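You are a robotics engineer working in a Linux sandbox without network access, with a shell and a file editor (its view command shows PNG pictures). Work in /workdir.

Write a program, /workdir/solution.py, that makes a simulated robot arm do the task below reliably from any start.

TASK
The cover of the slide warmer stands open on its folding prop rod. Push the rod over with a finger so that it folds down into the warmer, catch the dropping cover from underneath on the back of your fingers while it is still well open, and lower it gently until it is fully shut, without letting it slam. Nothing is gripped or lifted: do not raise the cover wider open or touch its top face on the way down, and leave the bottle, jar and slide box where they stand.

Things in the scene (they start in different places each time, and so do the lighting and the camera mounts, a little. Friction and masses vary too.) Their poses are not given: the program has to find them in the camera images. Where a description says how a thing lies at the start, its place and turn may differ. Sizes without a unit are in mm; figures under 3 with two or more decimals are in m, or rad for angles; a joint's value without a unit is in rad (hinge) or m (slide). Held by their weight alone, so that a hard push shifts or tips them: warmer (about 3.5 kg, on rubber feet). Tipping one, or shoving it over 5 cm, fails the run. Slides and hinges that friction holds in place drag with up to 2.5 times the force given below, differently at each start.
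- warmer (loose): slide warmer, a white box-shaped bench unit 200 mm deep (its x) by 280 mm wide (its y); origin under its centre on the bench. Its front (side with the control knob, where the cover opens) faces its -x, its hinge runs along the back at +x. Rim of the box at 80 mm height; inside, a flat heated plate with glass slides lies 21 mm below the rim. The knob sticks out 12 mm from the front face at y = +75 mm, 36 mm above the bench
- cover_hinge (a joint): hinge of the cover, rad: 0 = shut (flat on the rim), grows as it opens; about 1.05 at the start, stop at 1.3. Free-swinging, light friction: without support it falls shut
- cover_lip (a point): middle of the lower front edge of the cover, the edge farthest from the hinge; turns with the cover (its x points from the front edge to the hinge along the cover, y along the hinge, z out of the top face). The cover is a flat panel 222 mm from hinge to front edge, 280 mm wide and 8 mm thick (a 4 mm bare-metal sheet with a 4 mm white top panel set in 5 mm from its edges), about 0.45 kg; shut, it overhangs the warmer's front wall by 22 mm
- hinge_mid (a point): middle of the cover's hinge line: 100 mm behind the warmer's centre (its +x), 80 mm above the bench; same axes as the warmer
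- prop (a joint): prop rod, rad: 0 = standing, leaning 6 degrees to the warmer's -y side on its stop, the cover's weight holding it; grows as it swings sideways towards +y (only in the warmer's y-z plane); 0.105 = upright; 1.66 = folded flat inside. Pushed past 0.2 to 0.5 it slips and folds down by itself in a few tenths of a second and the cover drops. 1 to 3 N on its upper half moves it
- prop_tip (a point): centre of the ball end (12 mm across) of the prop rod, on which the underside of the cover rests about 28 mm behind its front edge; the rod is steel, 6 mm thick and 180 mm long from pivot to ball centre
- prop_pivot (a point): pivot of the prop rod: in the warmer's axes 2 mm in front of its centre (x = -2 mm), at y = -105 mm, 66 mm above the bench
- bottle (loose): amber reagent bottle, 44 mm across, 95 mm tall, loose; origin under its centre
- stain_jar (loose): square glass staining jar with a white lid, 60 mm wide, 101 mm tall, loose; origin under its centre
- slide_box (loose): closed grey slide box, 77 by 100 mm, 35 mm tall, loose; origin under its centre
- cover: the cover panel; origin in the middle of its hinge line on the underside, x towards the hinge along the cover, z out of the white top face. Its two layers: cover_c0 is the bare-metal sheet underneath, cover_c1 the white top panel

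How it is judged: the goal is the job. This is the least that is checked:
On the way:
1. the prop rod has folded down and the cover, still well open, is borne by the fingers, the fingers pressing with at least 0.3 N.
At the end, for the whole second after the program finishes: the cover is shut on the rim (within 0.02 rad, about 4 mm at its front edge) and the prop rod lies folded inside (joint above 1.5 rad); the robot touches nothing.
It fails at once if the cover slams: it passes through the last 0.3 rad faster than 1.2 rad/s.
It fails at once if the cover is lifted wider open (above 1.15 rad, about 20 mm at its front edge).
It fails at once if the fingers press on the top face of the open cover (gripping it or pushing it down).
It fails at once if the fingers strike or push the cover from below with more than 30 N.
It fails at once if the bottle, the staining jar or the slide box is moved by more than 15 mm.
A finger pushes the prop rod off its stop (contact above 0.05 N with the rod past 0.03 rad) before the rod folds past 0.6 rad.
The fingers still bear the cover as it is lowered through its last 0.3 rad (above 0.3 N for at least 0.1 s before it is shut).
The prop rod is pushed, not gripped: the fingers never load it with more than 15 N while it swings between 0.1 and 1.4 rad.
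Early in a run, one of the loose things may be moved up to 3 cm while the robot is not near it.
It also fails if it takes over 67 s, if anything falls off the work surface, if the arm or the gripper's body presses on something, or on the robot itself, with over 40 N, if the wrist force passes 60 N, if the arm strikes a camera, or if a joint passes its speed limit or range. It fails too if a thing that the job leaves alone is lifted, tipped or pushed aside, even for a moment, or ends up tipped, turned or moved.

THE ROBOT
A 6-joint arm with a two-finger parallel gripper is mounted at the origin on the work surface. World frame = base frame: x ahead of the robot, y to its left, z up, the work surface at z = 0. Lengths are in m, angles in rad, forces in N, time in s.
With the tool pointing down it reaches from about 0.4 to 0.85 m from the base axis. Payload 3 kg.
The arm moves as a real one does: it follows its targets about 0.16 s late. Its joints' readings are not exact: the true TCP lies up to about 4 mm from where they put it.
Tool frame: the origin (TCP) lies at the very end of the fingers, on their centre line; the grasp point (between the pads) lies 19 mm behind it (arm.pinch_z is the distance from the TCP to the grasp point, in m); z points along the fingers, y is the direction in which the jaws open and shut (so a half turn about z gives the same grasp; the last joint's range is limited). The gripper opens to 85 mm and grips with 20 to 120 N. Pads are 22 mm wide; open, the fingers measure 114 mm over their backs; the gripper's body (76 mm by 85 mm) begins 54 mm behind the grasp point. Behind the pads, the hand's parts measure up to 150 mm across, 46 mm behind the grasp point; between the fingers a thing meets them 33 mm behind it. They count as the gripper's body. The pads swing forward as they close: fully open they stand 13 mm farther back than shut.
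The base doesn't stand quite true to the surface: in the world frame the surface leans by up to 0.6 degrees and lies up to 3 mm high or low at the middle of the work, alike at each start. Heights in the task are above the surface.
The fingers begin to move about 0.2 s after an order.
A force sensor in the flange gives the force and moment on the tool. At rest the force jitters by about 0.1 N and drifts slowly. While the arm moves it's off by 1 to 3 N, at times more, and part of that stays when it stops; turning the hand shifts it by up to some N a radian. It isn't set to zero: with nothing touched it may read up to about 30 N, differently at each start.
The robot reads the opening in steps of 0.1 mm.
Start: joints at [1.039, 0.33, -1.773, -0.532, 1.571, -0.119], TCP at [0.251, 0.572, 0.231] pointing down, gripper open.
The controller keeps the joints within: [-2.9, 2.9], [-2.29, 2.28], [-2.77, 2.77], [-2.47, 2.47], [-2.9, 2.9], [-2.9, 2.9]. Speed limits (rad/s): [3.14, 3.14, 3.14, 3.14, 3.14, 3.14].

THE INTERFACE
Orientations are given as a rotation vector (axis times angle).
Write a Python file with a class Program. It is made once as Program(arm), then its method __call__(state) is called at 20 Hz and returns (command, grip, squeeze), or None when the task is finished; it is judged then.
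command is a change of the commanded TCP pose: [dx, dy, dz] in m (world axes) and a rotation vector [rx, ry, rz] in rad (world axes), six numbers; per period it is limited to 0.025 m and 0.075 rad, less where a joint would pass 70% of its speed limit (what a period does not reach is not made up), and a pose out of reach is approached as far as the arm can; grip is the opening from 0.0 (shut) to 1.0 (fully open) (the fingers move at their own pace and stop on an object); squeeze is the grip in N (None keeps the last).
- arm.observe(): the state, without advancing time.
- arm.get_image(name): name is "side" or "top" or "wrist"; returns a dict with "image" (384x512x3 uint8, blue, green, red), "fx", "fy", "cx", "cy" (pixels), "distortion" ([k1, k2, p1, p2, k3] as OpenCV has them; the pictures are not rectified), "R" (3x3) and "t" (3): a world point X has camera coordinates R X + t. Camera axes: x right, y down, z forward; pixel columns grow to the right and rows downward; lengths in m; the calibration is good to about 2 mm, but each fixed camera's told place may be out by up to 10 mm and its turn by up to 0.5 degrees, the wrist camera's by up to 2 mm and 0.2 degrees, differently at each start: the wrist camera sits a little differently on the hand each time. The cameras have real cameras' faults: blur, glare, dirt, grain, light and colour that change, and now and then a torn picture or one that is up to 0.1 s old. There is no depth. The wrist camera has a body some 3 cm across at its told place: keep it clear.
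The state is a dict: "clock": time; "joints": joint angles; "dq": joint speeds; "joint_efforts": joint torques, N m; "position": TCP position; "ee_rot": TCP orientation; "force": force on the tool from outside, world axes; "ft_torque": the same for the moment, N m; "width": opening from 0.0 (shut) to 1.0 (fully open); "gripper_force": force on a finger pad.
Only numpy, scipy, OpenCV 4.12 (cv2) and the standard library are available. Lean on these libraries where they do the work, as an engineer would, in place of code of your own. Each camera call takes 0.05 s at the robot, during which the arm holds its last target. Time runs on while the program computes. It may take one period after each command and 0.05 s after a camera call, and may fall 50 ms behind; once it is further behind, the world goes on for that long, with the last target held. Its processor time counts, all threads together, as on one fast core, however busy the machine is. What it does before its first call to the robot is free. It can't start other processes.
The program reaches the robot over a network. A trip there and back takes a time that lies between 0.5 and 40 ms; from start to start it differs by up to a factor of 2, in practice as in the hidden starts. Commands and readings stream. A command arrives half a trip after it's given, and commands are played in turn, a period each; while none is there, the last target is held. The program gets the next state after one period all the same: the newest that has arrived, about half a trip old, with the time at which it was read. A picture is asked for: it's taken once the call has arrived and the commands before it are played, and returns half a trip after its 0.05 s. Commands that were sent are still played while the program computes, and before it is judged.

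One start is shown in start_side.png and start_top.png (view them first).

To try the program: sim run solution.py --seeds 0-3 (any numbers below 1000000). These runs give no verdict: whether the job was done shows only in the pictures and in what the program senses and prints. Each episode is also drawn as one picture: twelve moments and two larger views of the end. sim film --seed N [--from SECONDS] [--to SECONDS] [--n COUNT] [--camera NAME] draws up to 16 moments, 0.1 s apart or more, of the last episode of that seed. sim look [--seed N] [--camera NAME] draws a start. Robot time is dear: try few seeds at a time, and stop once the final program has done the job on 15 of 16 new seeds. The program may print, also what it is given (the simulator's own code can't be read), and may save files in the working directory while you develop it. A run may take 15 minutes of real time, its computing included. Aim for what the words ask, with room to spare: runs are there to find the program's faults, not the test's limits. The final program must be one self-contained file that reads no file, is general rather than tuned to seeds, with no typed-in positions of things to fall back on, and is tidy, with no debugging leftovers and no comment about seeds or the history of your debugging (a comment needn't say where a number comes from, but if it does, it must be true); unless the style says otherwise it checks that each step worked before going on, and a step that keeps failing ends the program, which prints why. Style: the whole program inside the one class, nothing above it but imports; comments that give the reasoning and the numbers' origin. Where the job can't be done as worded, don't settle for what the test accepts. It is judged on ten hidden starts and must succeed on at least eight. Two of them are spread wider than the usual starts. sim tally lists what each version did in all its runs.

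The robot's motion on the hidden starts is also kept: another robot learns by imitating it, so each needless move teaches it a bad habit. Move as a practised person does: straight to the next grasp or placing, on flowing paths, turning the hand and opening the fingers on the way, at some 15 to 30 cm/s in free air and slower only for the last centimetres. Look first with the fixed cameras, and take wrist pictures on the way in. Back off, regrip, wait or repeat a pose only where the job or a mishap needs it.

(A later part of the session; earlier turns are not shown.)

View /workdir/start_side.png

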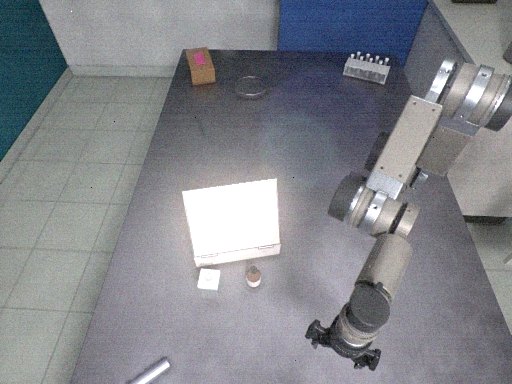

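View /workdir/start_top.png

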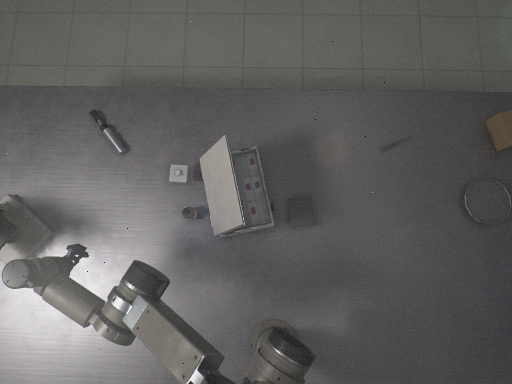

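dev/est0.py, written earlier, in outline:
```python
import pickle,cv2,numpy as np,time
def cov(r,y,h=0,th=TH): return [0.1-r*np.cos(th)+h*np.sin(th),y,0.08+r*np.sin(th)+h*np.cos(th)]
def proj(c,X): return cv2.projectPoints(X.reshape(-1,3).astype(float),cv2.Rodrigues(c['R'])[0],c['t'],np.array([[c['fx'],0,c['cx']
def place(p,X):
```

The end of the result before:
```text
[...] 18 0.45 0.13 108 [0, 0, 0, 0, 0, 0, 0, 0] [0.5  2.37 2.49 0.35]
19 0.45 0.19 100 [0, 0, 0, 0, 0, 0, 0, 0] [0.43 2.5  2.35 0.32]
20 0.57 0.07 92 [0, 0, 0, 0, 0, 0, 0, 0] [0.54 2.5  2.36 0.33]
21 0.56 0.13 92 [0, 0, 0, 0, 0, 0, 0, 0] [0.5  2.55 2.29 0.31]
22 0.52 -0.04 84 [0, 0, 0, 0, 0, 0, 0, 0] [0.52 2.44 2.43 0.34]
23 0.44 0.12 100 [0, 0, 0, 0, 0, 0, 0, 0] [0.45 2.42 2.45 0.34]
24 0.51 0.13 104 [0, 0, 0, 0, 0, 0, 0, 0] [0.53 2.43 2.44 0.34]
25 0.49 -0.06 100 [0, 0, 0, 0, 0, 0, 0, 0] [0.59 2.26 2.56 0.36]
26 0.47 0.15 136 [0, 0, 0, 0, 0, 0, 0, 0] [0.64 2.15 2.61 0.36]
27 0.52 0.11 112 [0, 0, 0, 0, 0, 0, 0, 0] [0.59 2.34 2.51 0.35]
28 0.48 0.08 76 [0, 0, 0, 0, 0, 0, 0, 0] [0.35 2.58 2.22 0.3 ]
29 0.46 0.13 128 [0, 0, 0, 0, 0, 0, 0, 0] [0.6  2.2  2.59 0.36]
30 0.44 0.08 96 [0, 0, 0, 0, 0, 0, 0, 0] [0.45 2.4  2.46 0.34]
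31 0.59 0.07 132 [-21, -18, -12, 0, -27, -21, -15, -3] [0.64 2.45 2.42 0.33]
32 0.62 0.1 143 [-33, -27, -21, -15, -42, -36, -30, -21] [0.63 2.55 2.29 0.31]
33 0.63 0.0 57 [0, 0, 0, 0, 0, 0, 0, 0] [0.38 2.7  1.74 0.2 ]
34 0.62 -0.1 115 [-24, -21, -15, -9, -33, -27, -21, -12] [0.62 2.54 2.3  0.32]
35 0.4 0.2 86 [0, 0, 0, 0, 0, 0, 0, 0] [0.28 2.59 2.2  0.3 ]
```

```bash
cd /workdir; cat > dev/rect.py <<'E'
from est0 import *
P=np.load('dev/poses.npy');T=[]
xs=np.arange(-.35,.25,.0025);ys=np.arange(.25,-.25,-.0025)
G=np.stack(np.meshgrid(xs,ys)+(np.full((len(ys),len(xs)),.06),),-1)
for i in range(32):
    c=pickle.load(open('data/s%02d.pkl'%i,'rb'))['top'];m=proj(c,place(P[i],G)).astype(np.float32)
    im=cv2.remap(c['image'],m[...,0],m[...,1],cv2.INTER_LINEAR);im=cv2.convertScaleAbs(im,alpha=130/np.median(im))
    for y in(0,-.1): cv2.line(im,(0,int((.25-y)/.0025)),(90,int((.25-y)/.0025)),(0,255,0))
    T.append(im)
cv2.imwrite('m.png',np.vstack([np.hstack(T[i*8:i*8+8]) for i in range(4)]))
a=cv2.imread('pics/film_3_0.png')[900:1100,150:400];b=cv2.imread('pics/look_2.png')[200:340,90:350]
f=lambda x:(255*(x/255.)**.5).astype(np.uint8)
cv2.imwrite('m2.png',np.hstack([cv2.resize(f(a),(875,700),interpolation=cv2.INTER_CUBIC),cv2.resize(f(b),(1300,700),interpolation=cv2.INTER_CUBIC)]))
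E
python3 dev/rect.py
```

View /workdir/m.png

View /workdir/m2.png

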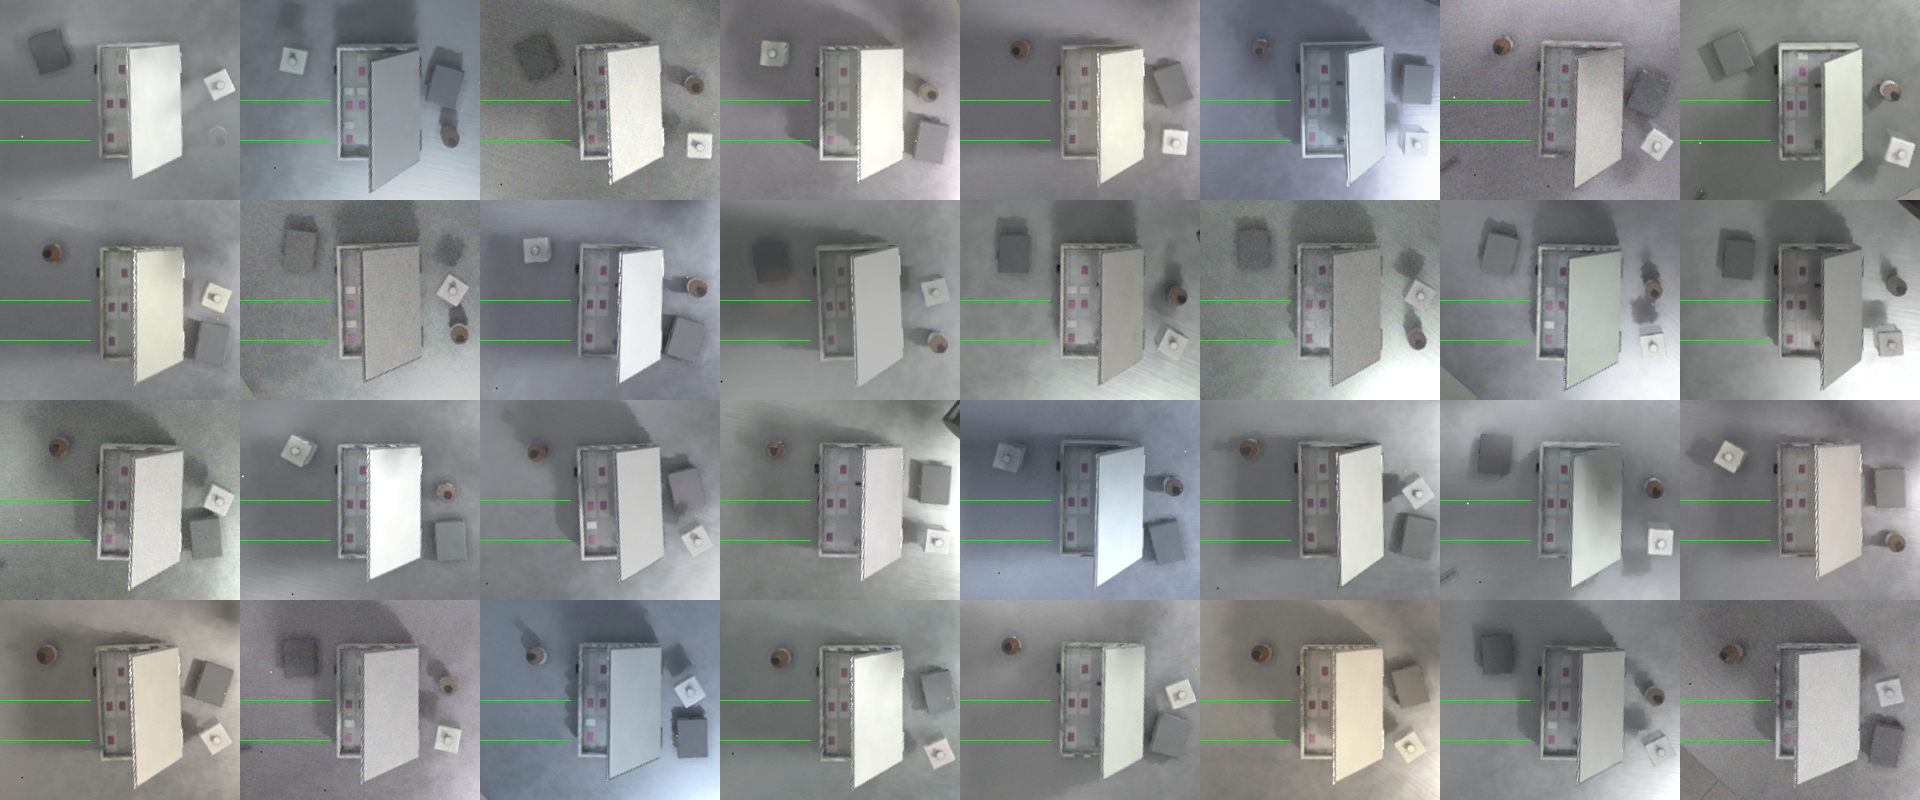

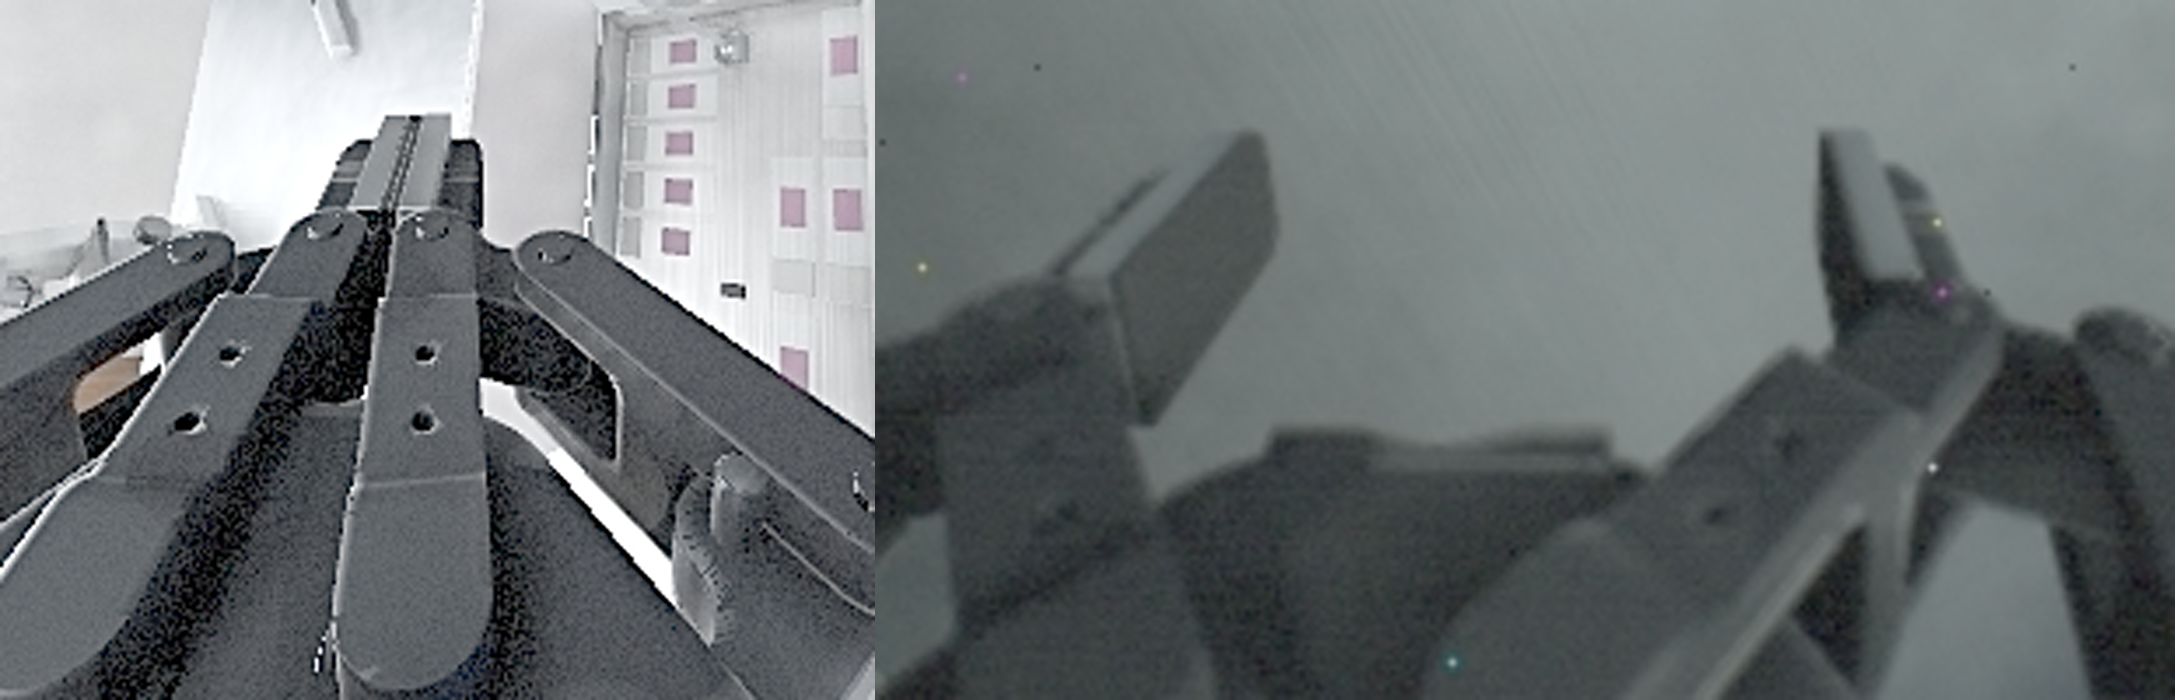

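```bash
cd /workdir; mkdir -p w; cat > dev/appr.py <<'E'
import numpy as np, pickle, time, cv2
from scipy.spatial.transform import Rotation as Ro
from scipy.interpolate import CubicSpline
E
sed -n '2,/^if __name/p' dev/est0.py | head -n -1 >> dev/appr.py; sed -n '3,/^def ring/p' dev/feas.py | head -n -1 >> dev/appr.py; cat >> dev/appr.py <<'E'
class Program:
    def __init__(s, arm):
        s.arm=arm; s.log=[]; s.im=[]; s.g=s.run()
    def go(s,p,R):
        c=np.r_[p-s.p,(R*s.R.inv()).as_rotvec()]; s.p=p; s.R=R; return c
    def snap(s,tag):
        a=s.arm.observe();c=s.arm.get_image('wrist');c['tag']=tag;c['a']=a;c['b']=s.arm.observe();s.im.append(c)
    def run(s):
        s.p=s.st['position'];s.R=R0=Ro.from_rotvec(s.st['ee_rot'])
        s.top=s.arm.get_image('top');b,o=coarse(s.top);s.pose=b[1:];print(b)
        Z=Ro.from_rotvec([0,0,b[3]])
        W=place(b[1:],np.array([[-.01,-.06,.345],[-.105,-.13,.30],[-.095,-.155,.262],[-.05,-.157,.24]]))
        W=np.r_[[s.p],W];u=np.r_[0,np.cumsum(np.linalg.norm(np.diff(W,axis=0),axis=1)**.75)]
        sp=CubicSpline(u,W,bc_type='natural');U=np.linspace(0,u[-1],400);P=sp(U);L=np.r_[0,np.cumsum(np.linalg.norm(np.diff(P,axis=0),axis=1))]
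        Lk=np.interp(u,U,L)
        v=np.minimum(np.interp(L,Lk,[.3,.27,.12,.07,.07]),np.sqrt(2*.5*np.minimum(L,L[-1]-L))+.01)
        T=np.r_[0,np.cumsum(np.diff(L)/(v[1:]+v[:-1])*2)];t=np.arange(0,T[-1]+.05,.05);Ls=np.interp(t,T,L);P=sp(np.interp(Ls,L,U))
        f=np.clip(Ls/Lk[2],0,1);f=f*f*(3-2*f)
        for psi in range(0,-45,-3):
            R1=Z*Ro.from_matrix(att(np.radians(22),np.radians(psi),0));Rs=Ro.from_rotvec(np.outer(f,(R1*R0.inv()).as_rotvec()))*R0
            if max(ik(p,r)[0] for p,r in zip(P,Rs.as_matrix()))<.66: break
        print(psi,T[-1]);k=list(np.searchsorted(Ls,[Lk[1]+.06,Lk[2],Lk[3],Lk[3]+.03]))
        for i in range(len(t)):
            if i in k: s.snap('mv')
            yield s.go(P[i],Rs[i])
        for i in range(8): yield np.zeros(6)
        s.snap('rest');s.snap('rest')
    def __call__(s, st):
        s.st=st
        c=next(s.g,None)
        s.log.append((st,c))
        if c is None:
            f='g%d'%time.time_ns(); print(f,st['position']-s.p,st['joints'])
            pickle.dump(dict(log=s.log,im=s.im,top=s.top,pose=s.pose),open('/workdir/w/%s.pkl'%f,'wb')); return None
        return c,0.0,None
E
cat > dev/ren.py <<'E'
import re,os,sys
t=open(sys.argv[1]).read()
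for s,f in re.findall(r'seed (\d+): .*?(g\d{10,})',t,re.S): os.rename(f'w/{f}.pkl',f'w/{sys.argv[2]}{int(s):03d}.pkl')
E
sim run dev/appr.py --seeds 5-9 | tee dev/a.log; python3 dev/ren.py dev/a.log a; python3 -c "
import pickle,cv2,numpy as np
D=[pickle.load(open('w/a%03d.pkl'%i,'rb')) for i in range(5,10)]
cv2.imwrite('m.png',np.vstack([np.hstack([d['im'][k]['image'] for k in(0,1,2,4)]) for d in D]))"
```

View /workdir/m.png

```text
seed 5: ran (6.5 s, 0.18 s of it while the program computed)
  peaks (forces smoothed over 0.04 s; joint_speed as a share of its limit): {'wrist_N': 1.38, 'joint_speed': 0.25}
  printed:
    [0.91370553 0.51       0.19       1.53588974]
    0 4.070049231095234
    g1799226045474668900 [ 0.0003768  -0.00012169  0.00077842] [-0.22696705  0.52039023 -1.60325477 -0.11511167  2.71486865 -0.47583263]
seed 6: ran (7.3 s, 0.19 s of it while the program computed)
  peaks (forces smoothed over 0.04 s; joint_speed as a share of its limit): {'wrist_N': 1.33, 'joint_speed': 0.32}
  printed:
    [ 0.89125484  0.58       -0.04        1.3962634 ]
    0 4.881269843710919
    g1799226046891681086 [1.62898987e-04 9.70853837e-05 2.23205360e-07] [-0.53642333  0.84501439 -0.8468593   0.59740518  2.62095251 -0.78911978]
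seed 7: ran (7.26 s, 0.19 s of it while the program computed)
  peaks (forces smoothed over 0.04 s; joint_speed as a share of its limit): {'wrist_N': 1.33, 'joint_speed': 0.24}
  printed:
    [9.51261342e-01 5.90000000e-01 2.22044605e-16 1.11701072e+00]
    0 4.8316786223463986
    g1799226046496969085 [ 0.00026143 -0.00037629  0.00087281] [-0.56474945  0.60512734 -1.60137356 -0.37293576  2.74280408 -0.28530994]
seed 8: ran (6.66 s, 0.18 s of it while the program computed)
  peaks (forces smoothed over 0.04 s; joint_speed as a share of its limit): {'wrist_N': 1.38, 'joint_speed': 0.35}
  printed:
    [0.91921389 0.45       0.08       1.81514242]
    0 4.230459859296028
    g1799226045483637177 [0.00023768 0.00011276 0.00054013] [-0.30915516  0.66208952 -1.07335733  0.74955555  2.48056982 -1.02467448]
seed 9: ran (6.57 s, 0.21 s of it while the program computed)
  peaks (forces smoothed over 0.04 s; joint_speed as a share of its limit): {'wrist_N': 1.31, 'joint_speed': 0.39}
  printed:
    [0.85754347 0.51       0.12       2.51327412]
    -36 4.122612581679569
    g1799226057871422668 [ 4.34914769e-04 -1.47226516e-05  2.94653825e-04] [-0.08031694  0.68544614 -1.1119463   0.53225671  2.59909346 -0.83640541]
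seed 5 drawn, picture: /workdir/pics/film_40_5.png
seed 6 drawn, picture: /workdir/pics/film_40_6.png
seed 7 drawn, picture: /workdir/pics/film_40_7.png
seed 8 drawn, picture: /workdir/pics/film_40_8.png
seed 9 drawn, picture: /workdir/pics/film_40_9.png
5 run
```

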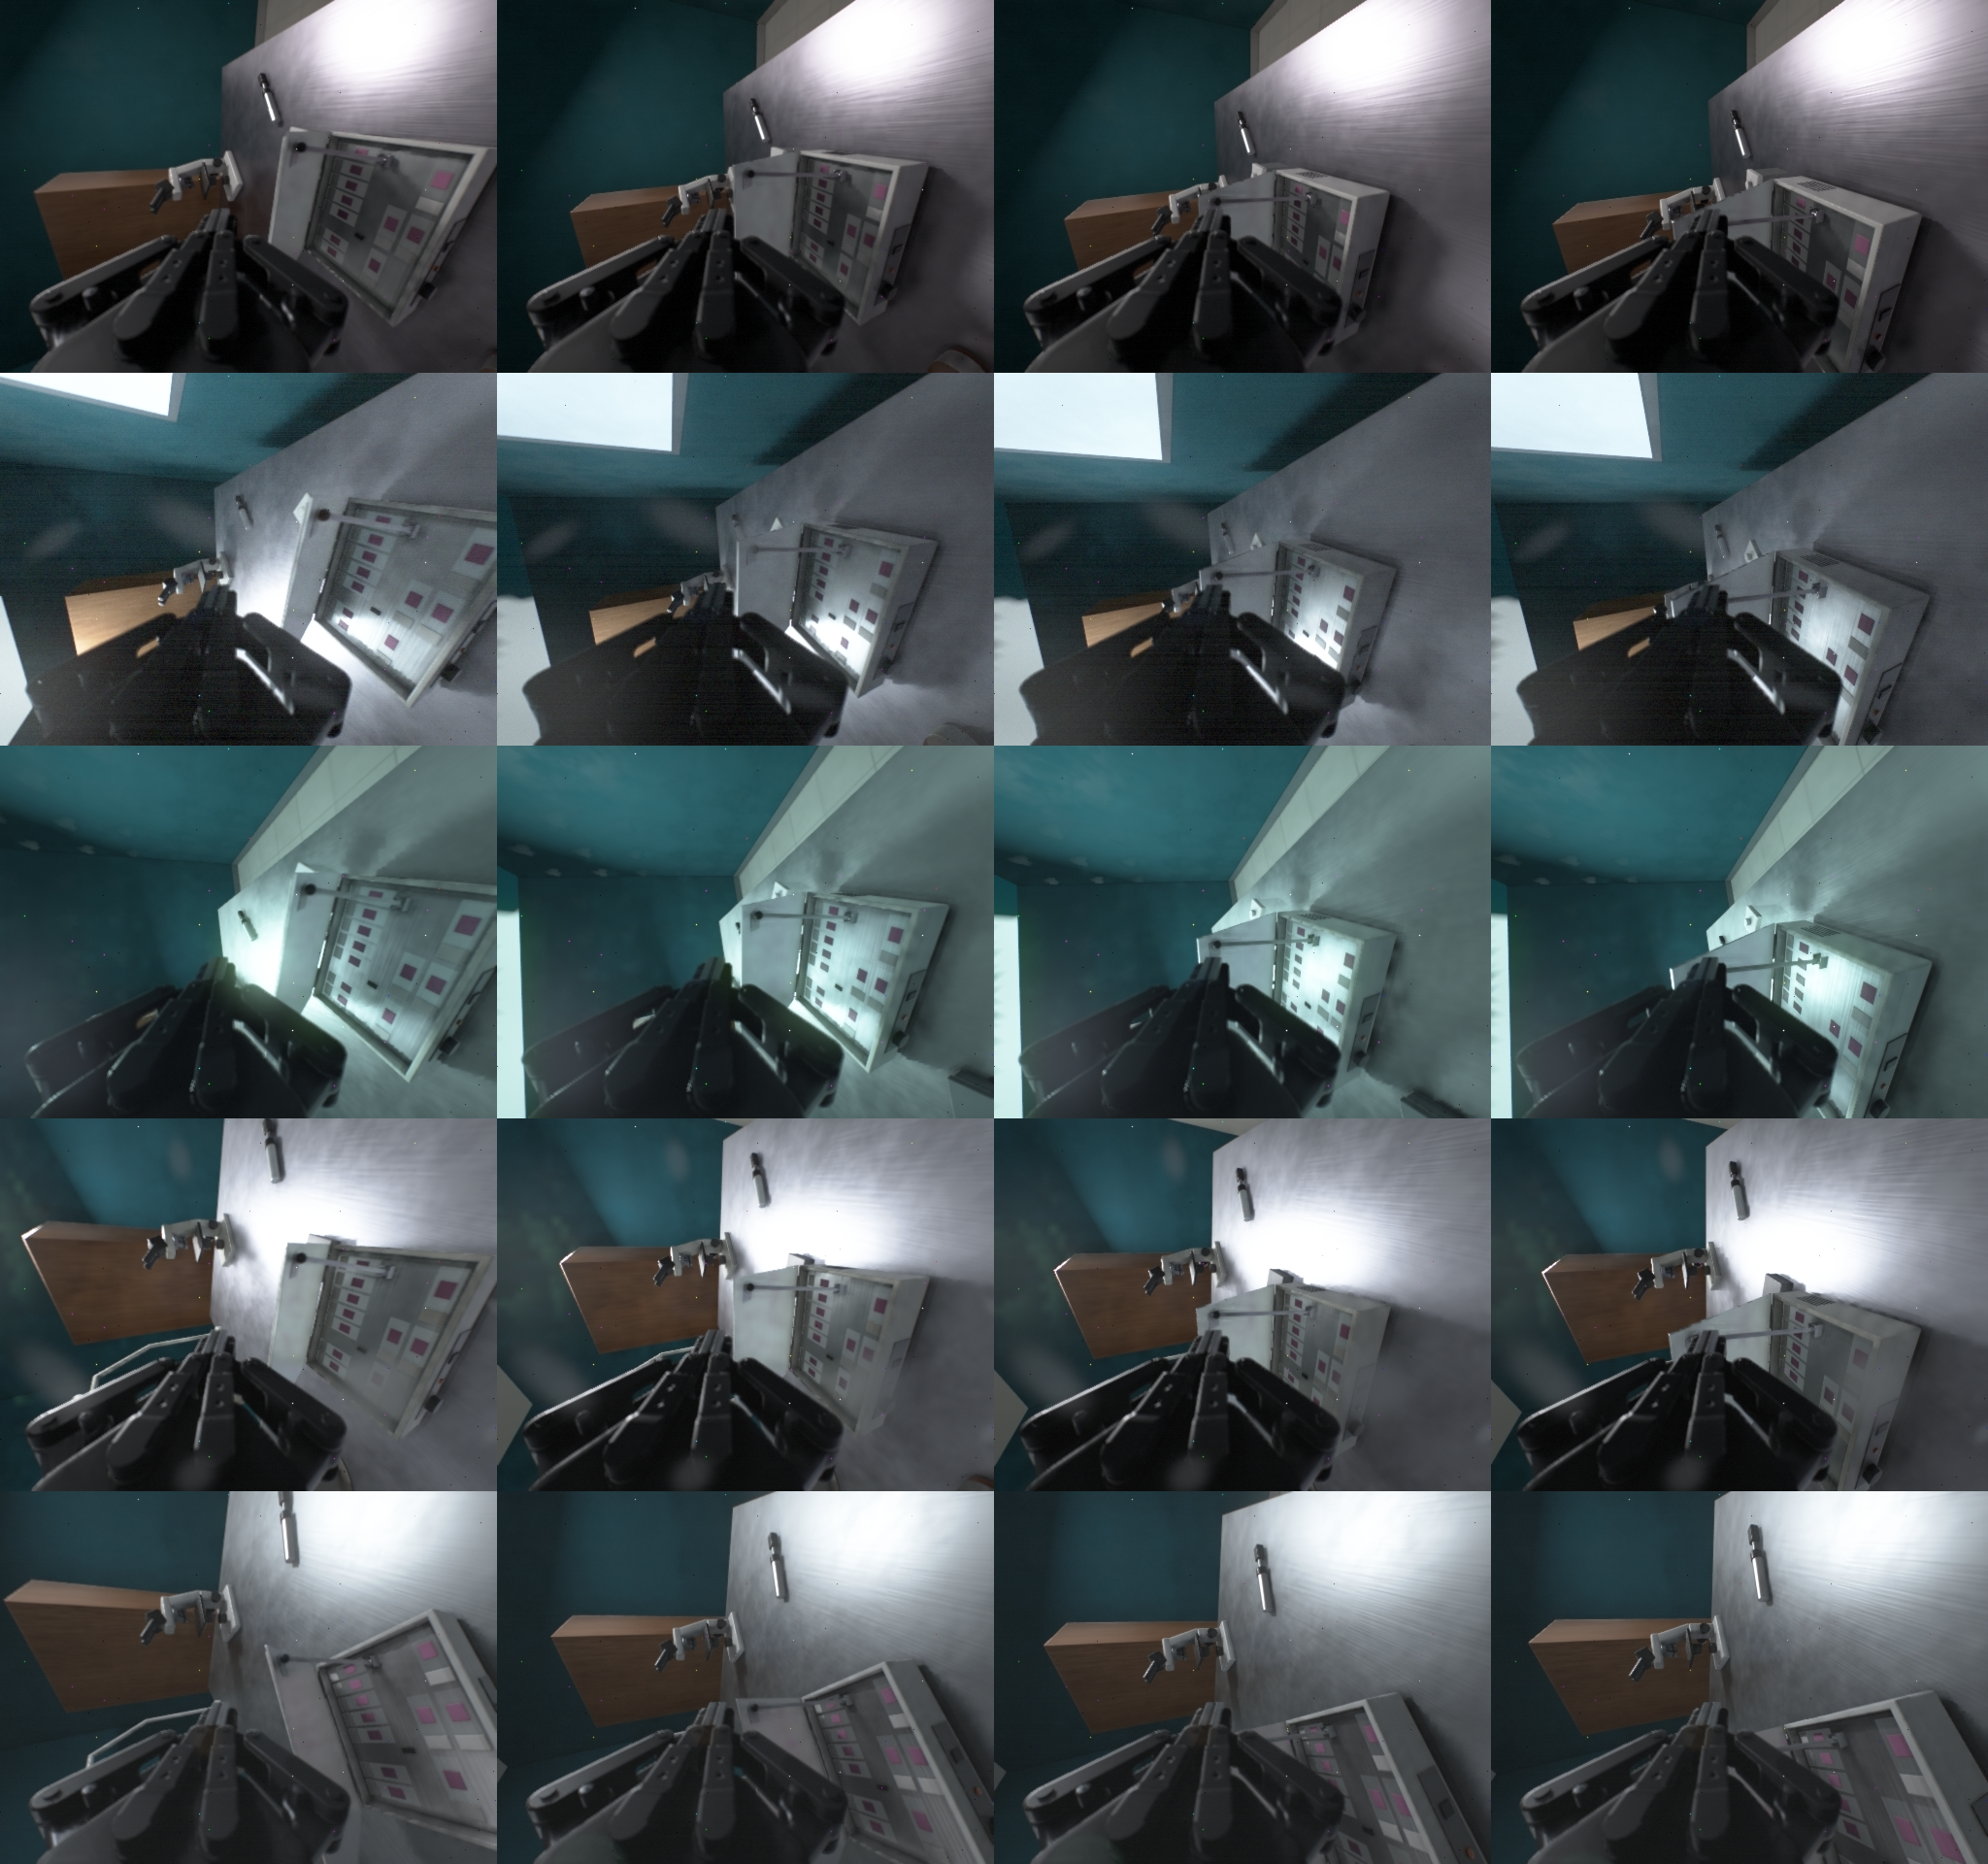

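```bash
cd /workdir; cat > dev/zoom.py <<'E'
from est0 import *
T=[]
for s,k in((5,0),(7,1),(8,1),(5,2),(6,4),(9,0)):
    d=pickle.load(open('w/a%03d.pkl'%s,'rb'));c=d['im'][k]
    im=c['image'][110:370,205:465];im=cv2.resize(cv2.convertScaleAbs(im,alpha=200/np.percentile(im[60:,100:],95)),None,fx=2.6,fy=2.6,interpolation=cv2.INTER_CUBIC)
    T.append(im)
    for c in d['im']: print(s,c['a']['clock'],c['b']['clock'],(c['b']['position']-c['a']['position']).round(4))
cv2.imwrite('m.png',np.vstack([np.hstack(T[:3]),np.hstack(T[3:])]))
E
python3 dev/zoom.py | head -12
```

View /workdir/m.png

```text
5 2.5917 2.6583 [ 0.0079 -0.014  -0.0022]
5 3.1083 3.175 [ 0.0054 -0.0059 -0.0054]
5 3.725 3.7917 [ 0.0037  0.0018 -0.0026]
5 4.1917 4.2583 [ 0.0005  0.0041 -0.0022]
5 5.0583 5.125 [-0.      0.0001 -0.    ]
5 5.125 5.1917 [-0.      0.0001 -0.0001]
7 3.35 3.4167 [ 0.0023 -0.0161 -0.0024]
7 3.8667 3.9333 [ 0.0024 -0.0079 -0.0051]
7 4.4833 4.55 [ 0.004   0.0002 -0.003 ]
7 4.95 5.0167 [ 0.0021  0.0035 -0.0022]
7 5.8167 5.8833 [-0.      0.0002 -0.0001]
7 5.8833 5.95 [-0.      0.0001 -0.0001]
```

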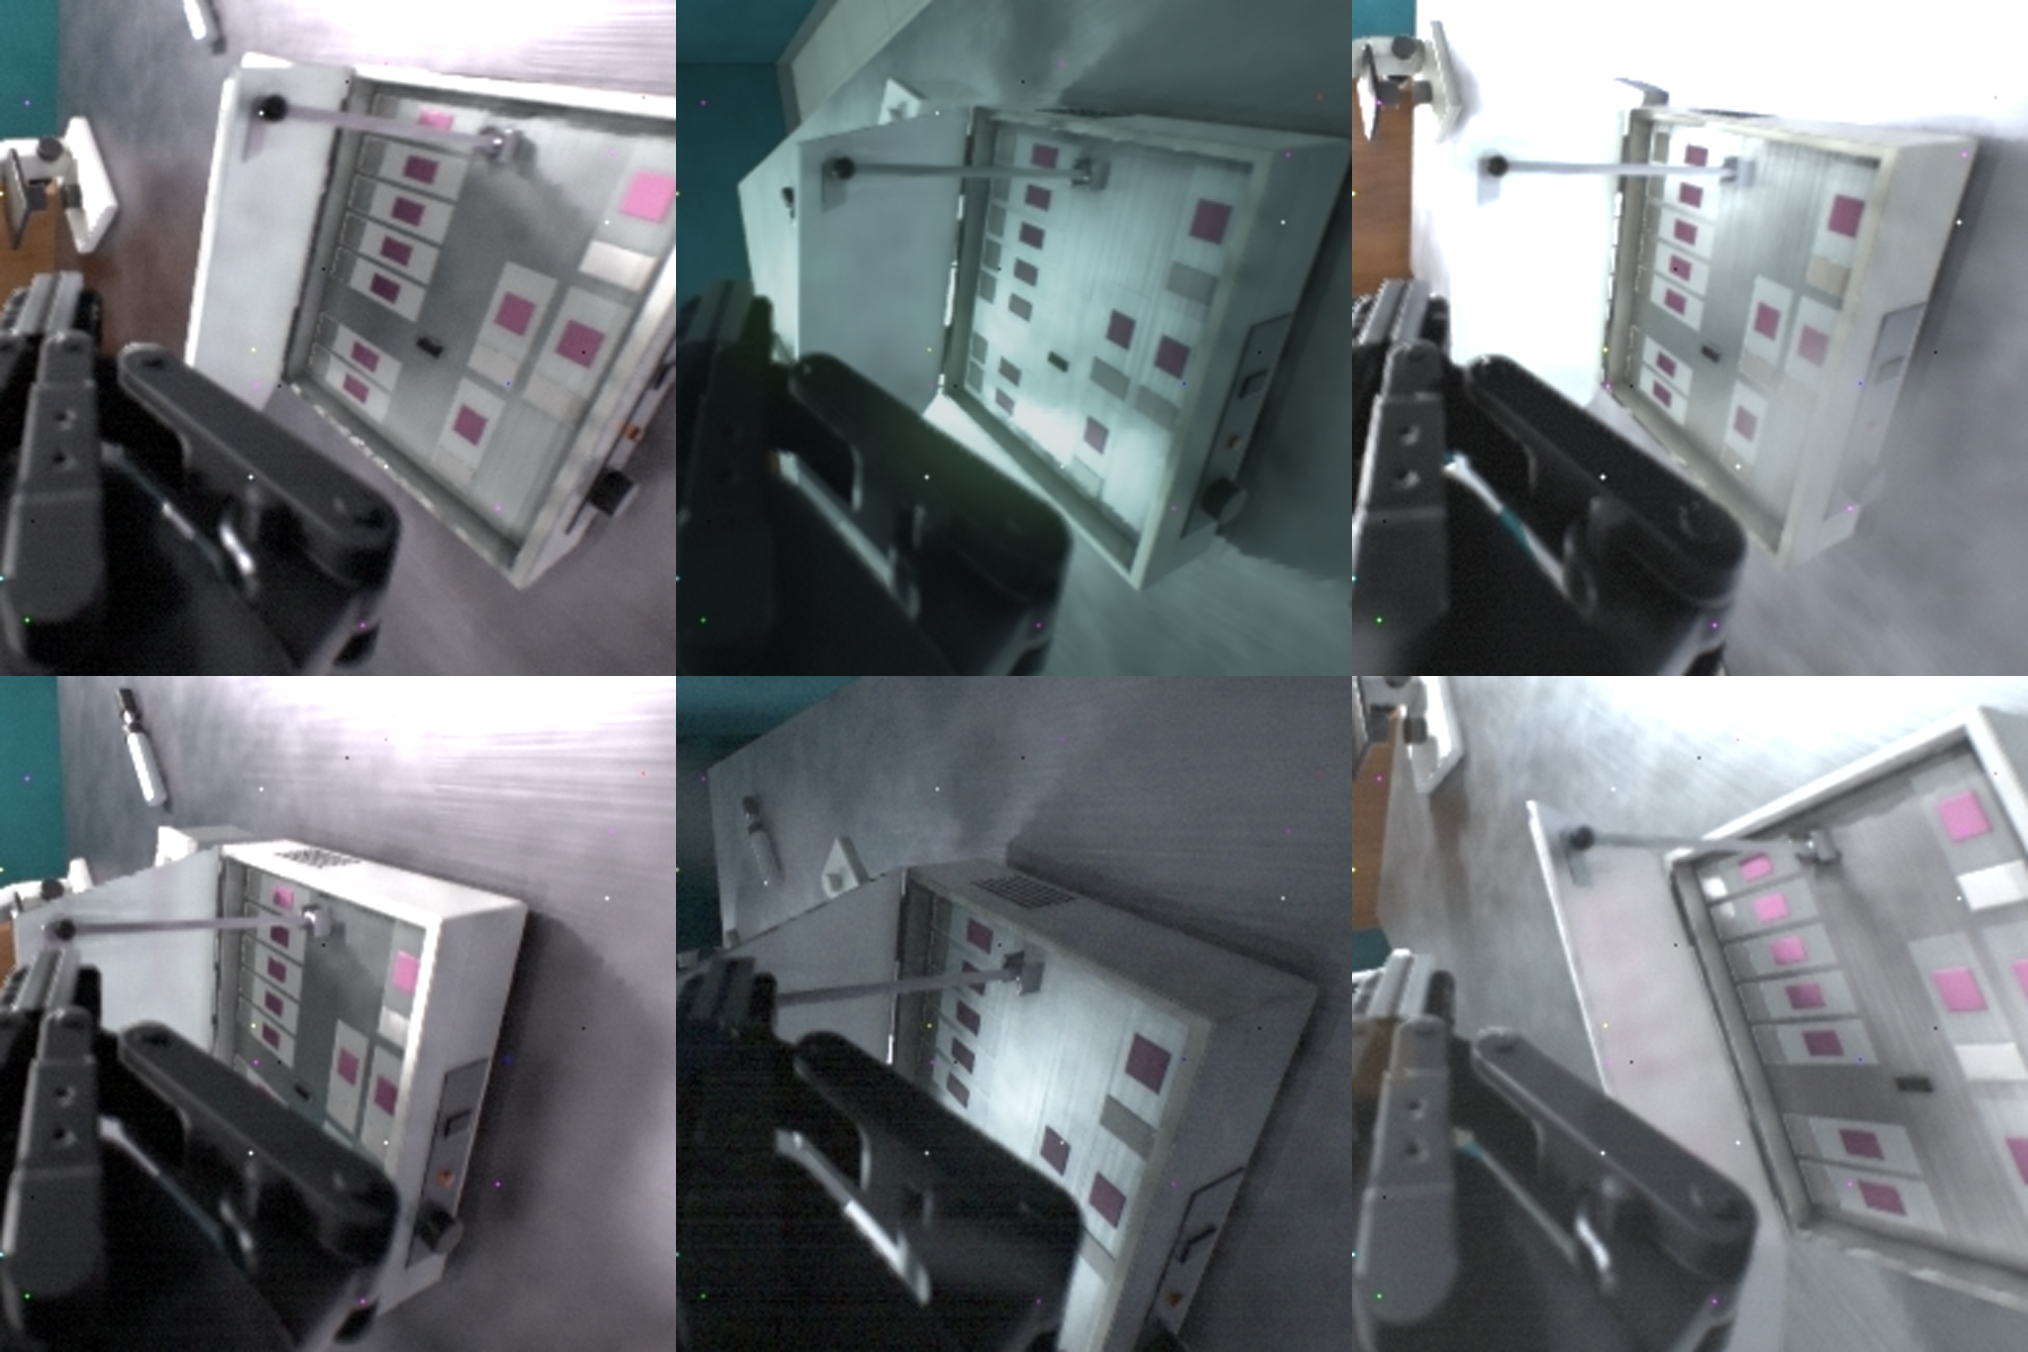

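```bash
cd /workdir; cat > dev/fit1.py <<'E'
from est0 import *
import itertools,glob
HAND=np.array([[20,384],[20,295],[190,228],[203,212],[248,212],[250,236],[272,236],[366,300],[366,384]])
def model(w=.008,foot=.005,th=TH):
    a,b=.1,.14
    S=dict(lip0=[cov(.222,-b,0,th),cov(.222,b,0,th)],lip4=[cov(.222,-b,0.004,th),cov(.222,b,0.004,th)],
     cs0=[cov(.01,-b,0,th),cov(.222,-b,0,th)],cs4=[cov(.01,-b,0.004,th),cov(.222,-b,0.004,th)],cf=[cov(.01,b,0,th),cov(.222,b,0,th)],
     fo=[[-a,-b,.08],[-a,b,.08]],fi=[[w-a,w-b,.08],[w-a,b-w,.08]],
     so=[[-a,-b,.08],[a,-b,.08]],si=[[w-a,w-b,.08],[a-w,w-b,.08]],to=[[-a,b,.08],[a,b,.08]],ti=[[w-a,b-w,.08],[a-w,b-w,.08]],
     bi=[[a-w,w-b,.08],[a-w,b-w,.08]],pb=[[a-w,w-b,.059],[a-w,b-w,.059]],pt=[[w-a+.02,b-w,.059],[a-w,b-w,.059]],
     v=[[-a,-b,foot],[-a,-b,.08]],bot=[[-a,-b,foot],[-a,b,foot]])
    P=[];D=[];N=[]
    for k,(p,q) in S.items():
        p,q=np.array(p),np.array(q);n=int(np.linalg.norm(q-p)/.012)
        for f in (np.arange(n)+.5)/n: P.append(p+f*(q-p));D.append((q-p)/np.linalg.norm(q-p));N.append(k)
    return np.array(P),np.array(D),np.array(N)
def rod(eye):
    p=np.array([-.002,-.105,.066]);d=np.array([0,-np.sin(.105),np.cos(.105)]);t=p+.18*d
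    s=np.cross(d,eye-t);s/=np.linalg.norm(s);P=[];D=[];N=[]
    for l in np.arange(.02,.17,.008):
        for g in(1,-1):P.append(p+l*d+g*.003*s);D.append(d);N.append('rod%d'%g)
    u=np.cross(s,eye-t);u/=np.linalg.norm(u)
    for a in np.linspace(0,2*np.pi,16,endpoint=False):
        P.append(t+.006*(np.cos(a)*s+np.sin(a)*u));D.append(-np.sin(a)*s+np.cos(a)*u);N.append('ball')
    return np.array(P),np.array(D),np.array(N)
def grad(c):
    g=cv2.GaussianBlur(np.log(cv2.cvtColor(c['image'],cv2.COLOR_BGR2GRAY).astype(np.float32)+10),(0,0),.7)
    gx=cv2.Sobel(g,cv2.CV_32F,1,0)/8;gy=cv2.Sobel(g,cv2.CV_32F,0,1)/8
    m=cv2.GaussianBlur(cv2.magnitude(gx,gy),(0,0),2.5)+.01
    G=np.dstack([gx/m,gy/m]);cv2.fillPoly(G,[HAND],(0,0));return G
def pr(c,poses,P):
    poses=np.atleast_2d(poses);cs,sn=np.cos(poses[:,2:3]),np.sin(poses[:,2:3])
    X=np.stack([cs*P[:,0]-sn*P[:,1]+poses[:,:1],sn*P[:,0]+cs*P[:,1]+poses[:,1:2],P[:,2]+poses[:,3:4]],-1)@c['R'].T+c['t']
    return (X[...,:2]/X[...,2:]*[c['fx'],c['fy']]+[c['cx'],c['cy']]).astype(np.float32)
def setup(c,pose,**k):
    eye=place([0,0,-pose[2]],-c['R'].T@c['t']-[pose[0],pose[1],0])
    P,D,N=[np.concatenate(z) for z in zip(model(**k),rod(eye))]
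    t=(pr(c,pose,P+.002*D)-pr(c,pose,P))[0];t/=np.linalg.norm(t,axis=1)[:,None]
    return P,t,N
def sc(c,G,poses,P,t):
    g=cv2.remap(G,pr(c,poses,P),None,cv2.INTER_LINEAR)
    return np.maximum(abs(g[...,0]*t[:,1]-g[...,1]*t[:,0])-abs(g[...,0]*t[:,0]+g[...,1]*t[:,1]),0)
ST=np.array(list(itertools.product((-1,0,1),repeat=4)))
def fit(c,pose,**k):
    G=grad(c);P,t,N=setup(c,pose,**k)
    nb=8;E=[]
    for a in np.arange(nb)*np.pi/nb:
        e=np.maximum(abs(G[...,0]*np.sin(a)-G[...,1]*np.cos(a))-abs(G[...,0]*np.cos(a)+G[...,1]*np.sin(a)),0).astype(np.float32)
        E.append(cv2.GaussianBlur(e,(0,0),1.8))
    E=np.vstack(E);b=np.round(np.arctan2(t[:,1],t[:,0])/np.pi*nb).astype(int)%nb
    H=pose+np.array(list(itertools.product(np.arange(-.048,.049,.006),np.arange(-.048,.049,.006),np.arange(-.12,.121,.03),[0])))
    uv=np.clip(pr(c,H,P[::2]),0,[511,383]).astype(np.float32);uv[...,1]+=384*b[::2]
    s=cv2.remap(E,uv,None,cv2.INTER_LINEAR).mean(1);res=[]
    for i in np.argsort(-s)[:6]:
        p=H[i];P,t,N=setup(c,p,**k)
        for st in(.003,.002,.002,.001,.001,.001,.0005,.0005):
            h=p+ST*st*[1,1,5,1];v=sc(c,G,h,P,t).mean(1);p=h[v.argmax()]
        res.append((v.max(),p))
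    res.sort(key=lambda r:-r[0]);return res[0][1],res[0][0],G
def stains(c,p):
    xs=np.arange(-.1,.1,.0005);ys=np.arange(-.14,.14,.0005);X=np.stack(np.meshgrid(xs,ys)+(np.full((len(ys),len(xs)),.060),),-1)
    im=cv2.remap(c['image'],pr(c,p,X.reshape(-1,3)).reshape(X.shape[:2]+(2,)),None,cv2.INTER_LINEAR).astype(float)+10
    m=(im[...,2]/im[...,1]);m=m/np.median(m);o=[]
    n,l,s,ce=cv2.connectedComponentsWithStats((cv2.GaussianBlur(m,(0,0),2)>1.22).astype(np.uint8))
    return np.array([[-100+x/2,-140+y/2] for (x,y),a in zip(ce[1:],s[1:,4]) if 300<a<2000]).reshape(-1,2)
if __name__=='__main__':
    T=[];prof={};A=[]
    for f in sorted(glob.glob('w/a*.pkl')):
        d=pickle.load(open(f,'rb'));p0=np.r_[d['pose'],0]
        for k,c in enumerate(d['im']):
            t0=time.time();p,s,G=fit(c,p0);t0=time.time()-t0
            S=stains(c,p);pick=[S[np.linalg.norm(S-q,axis=1).argmin()].round(1).tolist() for q in([-70,-85],[55,-60],[-35,10])] if len(S) else None
            print(f,k,((p-p0)*[1e3,1e3,57.3,1e3]).round(1),round(s,2),round(t0,2),pick)
            P,t,N=setup(c,p)
            if k in(1,2):
                im=cv2.resize(cv2.convertScaleAbs(c['image'],alpha=1.4),None,fx=2,fy=2,interpolation=cv2.INTER_CUBIC)
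                for u in pr(c,p,P)[0]: cv2.circle(im,tuple(((u+.5)*2).astype(int)),0,(0,255,0),-1)
                T.append(im[240:740,400:900])
            A.append((c,p,G))
    for nm,vals in(('w',np.arange(.004,.0141,.001)),('foot',np.arange(0,.0101,.001)),('th',np.arange(1.03,1.07,.004))):
        print(nm,[(round(v,3).item(),round(float(np.mean([sc(c,G,p,*setup(c,p,**{nm:v})[:2]).mean() for c,p,G in A])),3)) for v in vals])
    R={}
    for c,p,G in A:
        P,t,N=setup(c,p);v=sc(c,G,p,P,t)[0]
        for n in set(N):R.setdefault(str(n),[]).append(v[N==n].mean())
    print({k:round(float(np.mean(v)),2) for k,v in R.items()})
    cv2.imwrite('m.png',np.vstack([np.hstack(T[:4]),np.hstack(T[6:10])]))
E
python3 dev/fit1.py
```

View /workdir/m.png

```text
w/a005.pkl 0 [3.  0.  1.6 1. ] 0.76 0.18 [[-73.2, -93.9], [39.2, -46.0], [-40.6, -8.8]]
w/a005.pkl 1 [ 1.5  1.5  1.4 -2. ] 0.64 0.23 [[-73.4, -94.0], [39.6, -45.8], [-40.8, -8.3]]
w/a005.pkl 2 [ 1.5  1.5  0.9 -0.5] 0.53 0.22 [[-72.9, -94.5], [37.7, -45.9], [-42.8, -9.5]]
w/a005.pkl 3 [ 0.   3.5  1.  -5.5] 0.47 0.23 [[-72.3, -93.0], [39.2, -73.9], [-40.9, -6.3]]
w/a005.pkl 4 [ 0.5  2.5  1.  -5. ] 0.47 0.24 [[-72.6, -93.0], [41.7, -43.7], [-40.1, -6.3]]
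w/a005.pkl 5 [ 0.   3.5  0.9 -7. ] 0.48 0.24 [[-72.2, -92.5], [42.5, -42.2], [-39.6, -4.7]]
w/a006.pkl 0 [ 2.5  1.  -1.7 -0.5] 0.65 0.25 [[-74.6, -94.1], [39.1, -45.8], [-42.0, -8.7]]
w/a006.pkl 1 [ 0.5  1.  -1.6 -0.5] 0.55 0.22 [[-74.2, -94.8], [38.5, -77.9], [-74.2, -94.8]]
w/a006.pkl 2 [ 0.5 -0.  -3.   0.5] 0.42 0.22 [[-72.1, -96.9], [39.8, -107.7], [-72.1, -96.9]]
w/a006.pkl 3 [ 0.  -0.  -2.7 -2. ] 0.35 0.16 [[43.0, -107.0], [43.0, -107.0], [43.0, -107.0]]
w/a006.pkl 4 [-1.5  1.5 -1.6 -4.5] 0.41 0.21 [[-73.6, -94.8], [42.5, -108.0], [-73.5, -7.2]]
w/a006.pkl 5 [-1.5  1.5 -1.6 -4.5] 0.41 0.2 [[-73.5, -93.7], [41.7, -108.3], [-73.7, -7.4]]
w/a007.pkl 0 [ 3.5 -8.   0.1  0. ] 0.69 0.16 [[-72.0, -94.7], [40.9, -45.8], [-39.9, -8.8]]
w/a007.pkl 1 [ 2.5 -6.   0.4 -0.5] 0.72 0.16 [[-73.7, -94.8], [38.8, -78.2], [-73.4, -9.2]]
w/a007.pkl 2 [ 1.5 -5.   0.4  0. ] 0.57 0.19 None
w/a007.pkl 3 [ 1.5 -5.   0.4 -2. ] 0.48 0.23 [[-74.6, -8.3], [-74.6, -8.3], [-74.6, -8.3]]
w/a007.pkl 4 [ 1.5 -6.5  0.4 -0.5] 0.53 0.27 [[-74.7, -94.2], [-42.2, -9.5], [-42.2, -9.5]]
w/a007.pkl 5 [ 1.5 -6.5  0.4 -0.5] 0.52 0.24 [[-74.8, -94.2], [-42.2, -9.6], [-42.2, -9.6]]
w/a008.pkl 0 [ 5.5 14.5  0.1 -4. ] 0.77 0.17 [[-79.8, -94.2], [34.6, -44.3], [-47.3, -7.4]]
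w/a008.pkl 1 [6.  8.  0.4 0. ] 0.59 0.19 [[-74.6, -94.4], [38.5, -45.9], [-41.7, -9.3]]
w/a008.pkl 2 [5.5 7.5 0.3 1. ] 0.51 0.16 [[-74.4, -95.1], [37.4, -46.5], [-42.9, -9.8]]
w/a008.pkl 3 [6.  6.5 0.7 3. ] 0.42 0.17 [[-75.2, -96.2], [35.3, -48.4], [-43.7, -11.6]]
w/a008.pkl 4 [ 5.   7.5  0.4 -2. ] 0.41 0.21 [[40.3, -107.7], [40.2, -44.8], [39.9, 17.9]]
w/a008.pkl 5 [ 5.   7.5  0.4 -2. ] 0.41 0.21 [[40.4, -107.7], [40.4, -44.8], [40.0, 17.9]]
w/a009.pkl 0 [-4.5 -8.   1.6  2.5] 0.68 0.21 [[-72.5, -93.9], [39.3, -45.5], [-40.5, -9.2]]
w/a009.pkl 1 [-5.5 -9.   1.3  0. ] 0.66 0.23 [[-71.3, -95.1], [40.1, -46.1], [-39.9, -9.7]]
w/a009.pkl 2 [-6.5 -8.   1.9 -3.5] 0.38 0.22 [[-69.8, -93.1], [41.8, -44.9], [-39.0, -7.1]]
w/a009.pkl 3 [-4.5 -9.   1.9 -1. ] 0.33 0.22 [[-69.8, -93.3], [40.6, -45.4], [-39.5, -8.5]]
w/a009.pkl 4 [-5.5 -8.5  1.9 -2.5] 0.34 0.25 [[-70.9, -93.2], [41.6, -45.3], [-39.0, -7.9]]
w/a009.pkl 5 [-5.5 -8.5  2.  -2.5] 0.34 0.25 [[-71.1, -93.0], [41.6, -45.3], [-38.9, -7.7]]
w [(0.004, 0.45), (0.005, 0.468), (0.006, 0.493), (0.007, 0.513), (0.008, 0.516), (0.009, 0.494), (0.01, 0.467), (0.011, 0.45), (0.012, 0.438), (0.013, 0.43), (0.014, 0.425)]
foot [(0.0, 0.468), (0.001, 0.475), (0.002, 0.486), (0.003, 0.498), (0.004, 0.508), (0.005, 0.516), (0.006, 0.517), (0.007, 0.514), (0.008, 0.507), (0.009, 0.497), (0.01, 0.49)]
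th [(1.03, 0.502), (1.034, 0.505), (1.038, 0.506), (1.042, 0.509), (1.046, 0.514), (1.05, 0.517), (1.054, 0.516), (1.058, 0.512), (1.062, 0.51), (1.066, 0.508), (1.07, 0.506)]
{'rod-1': 0.72, 'to': 0.12, 'fo': 0.68, 'fi': 0.47, 'rod1': 0.78, 'ti': 0.18, 'pb': 0.43, 'so': 0.89, 'pt': 0.18, 'cs0': 0.69, 'lip4': 0.13, 'bot': 1.0, 'lip0': 0.1, 'cs4': 0.77, 'ball': 0.47, 'bi': 0.44, 'cf': 0.04, 'v': 0.71, 'si': 1.15}
```

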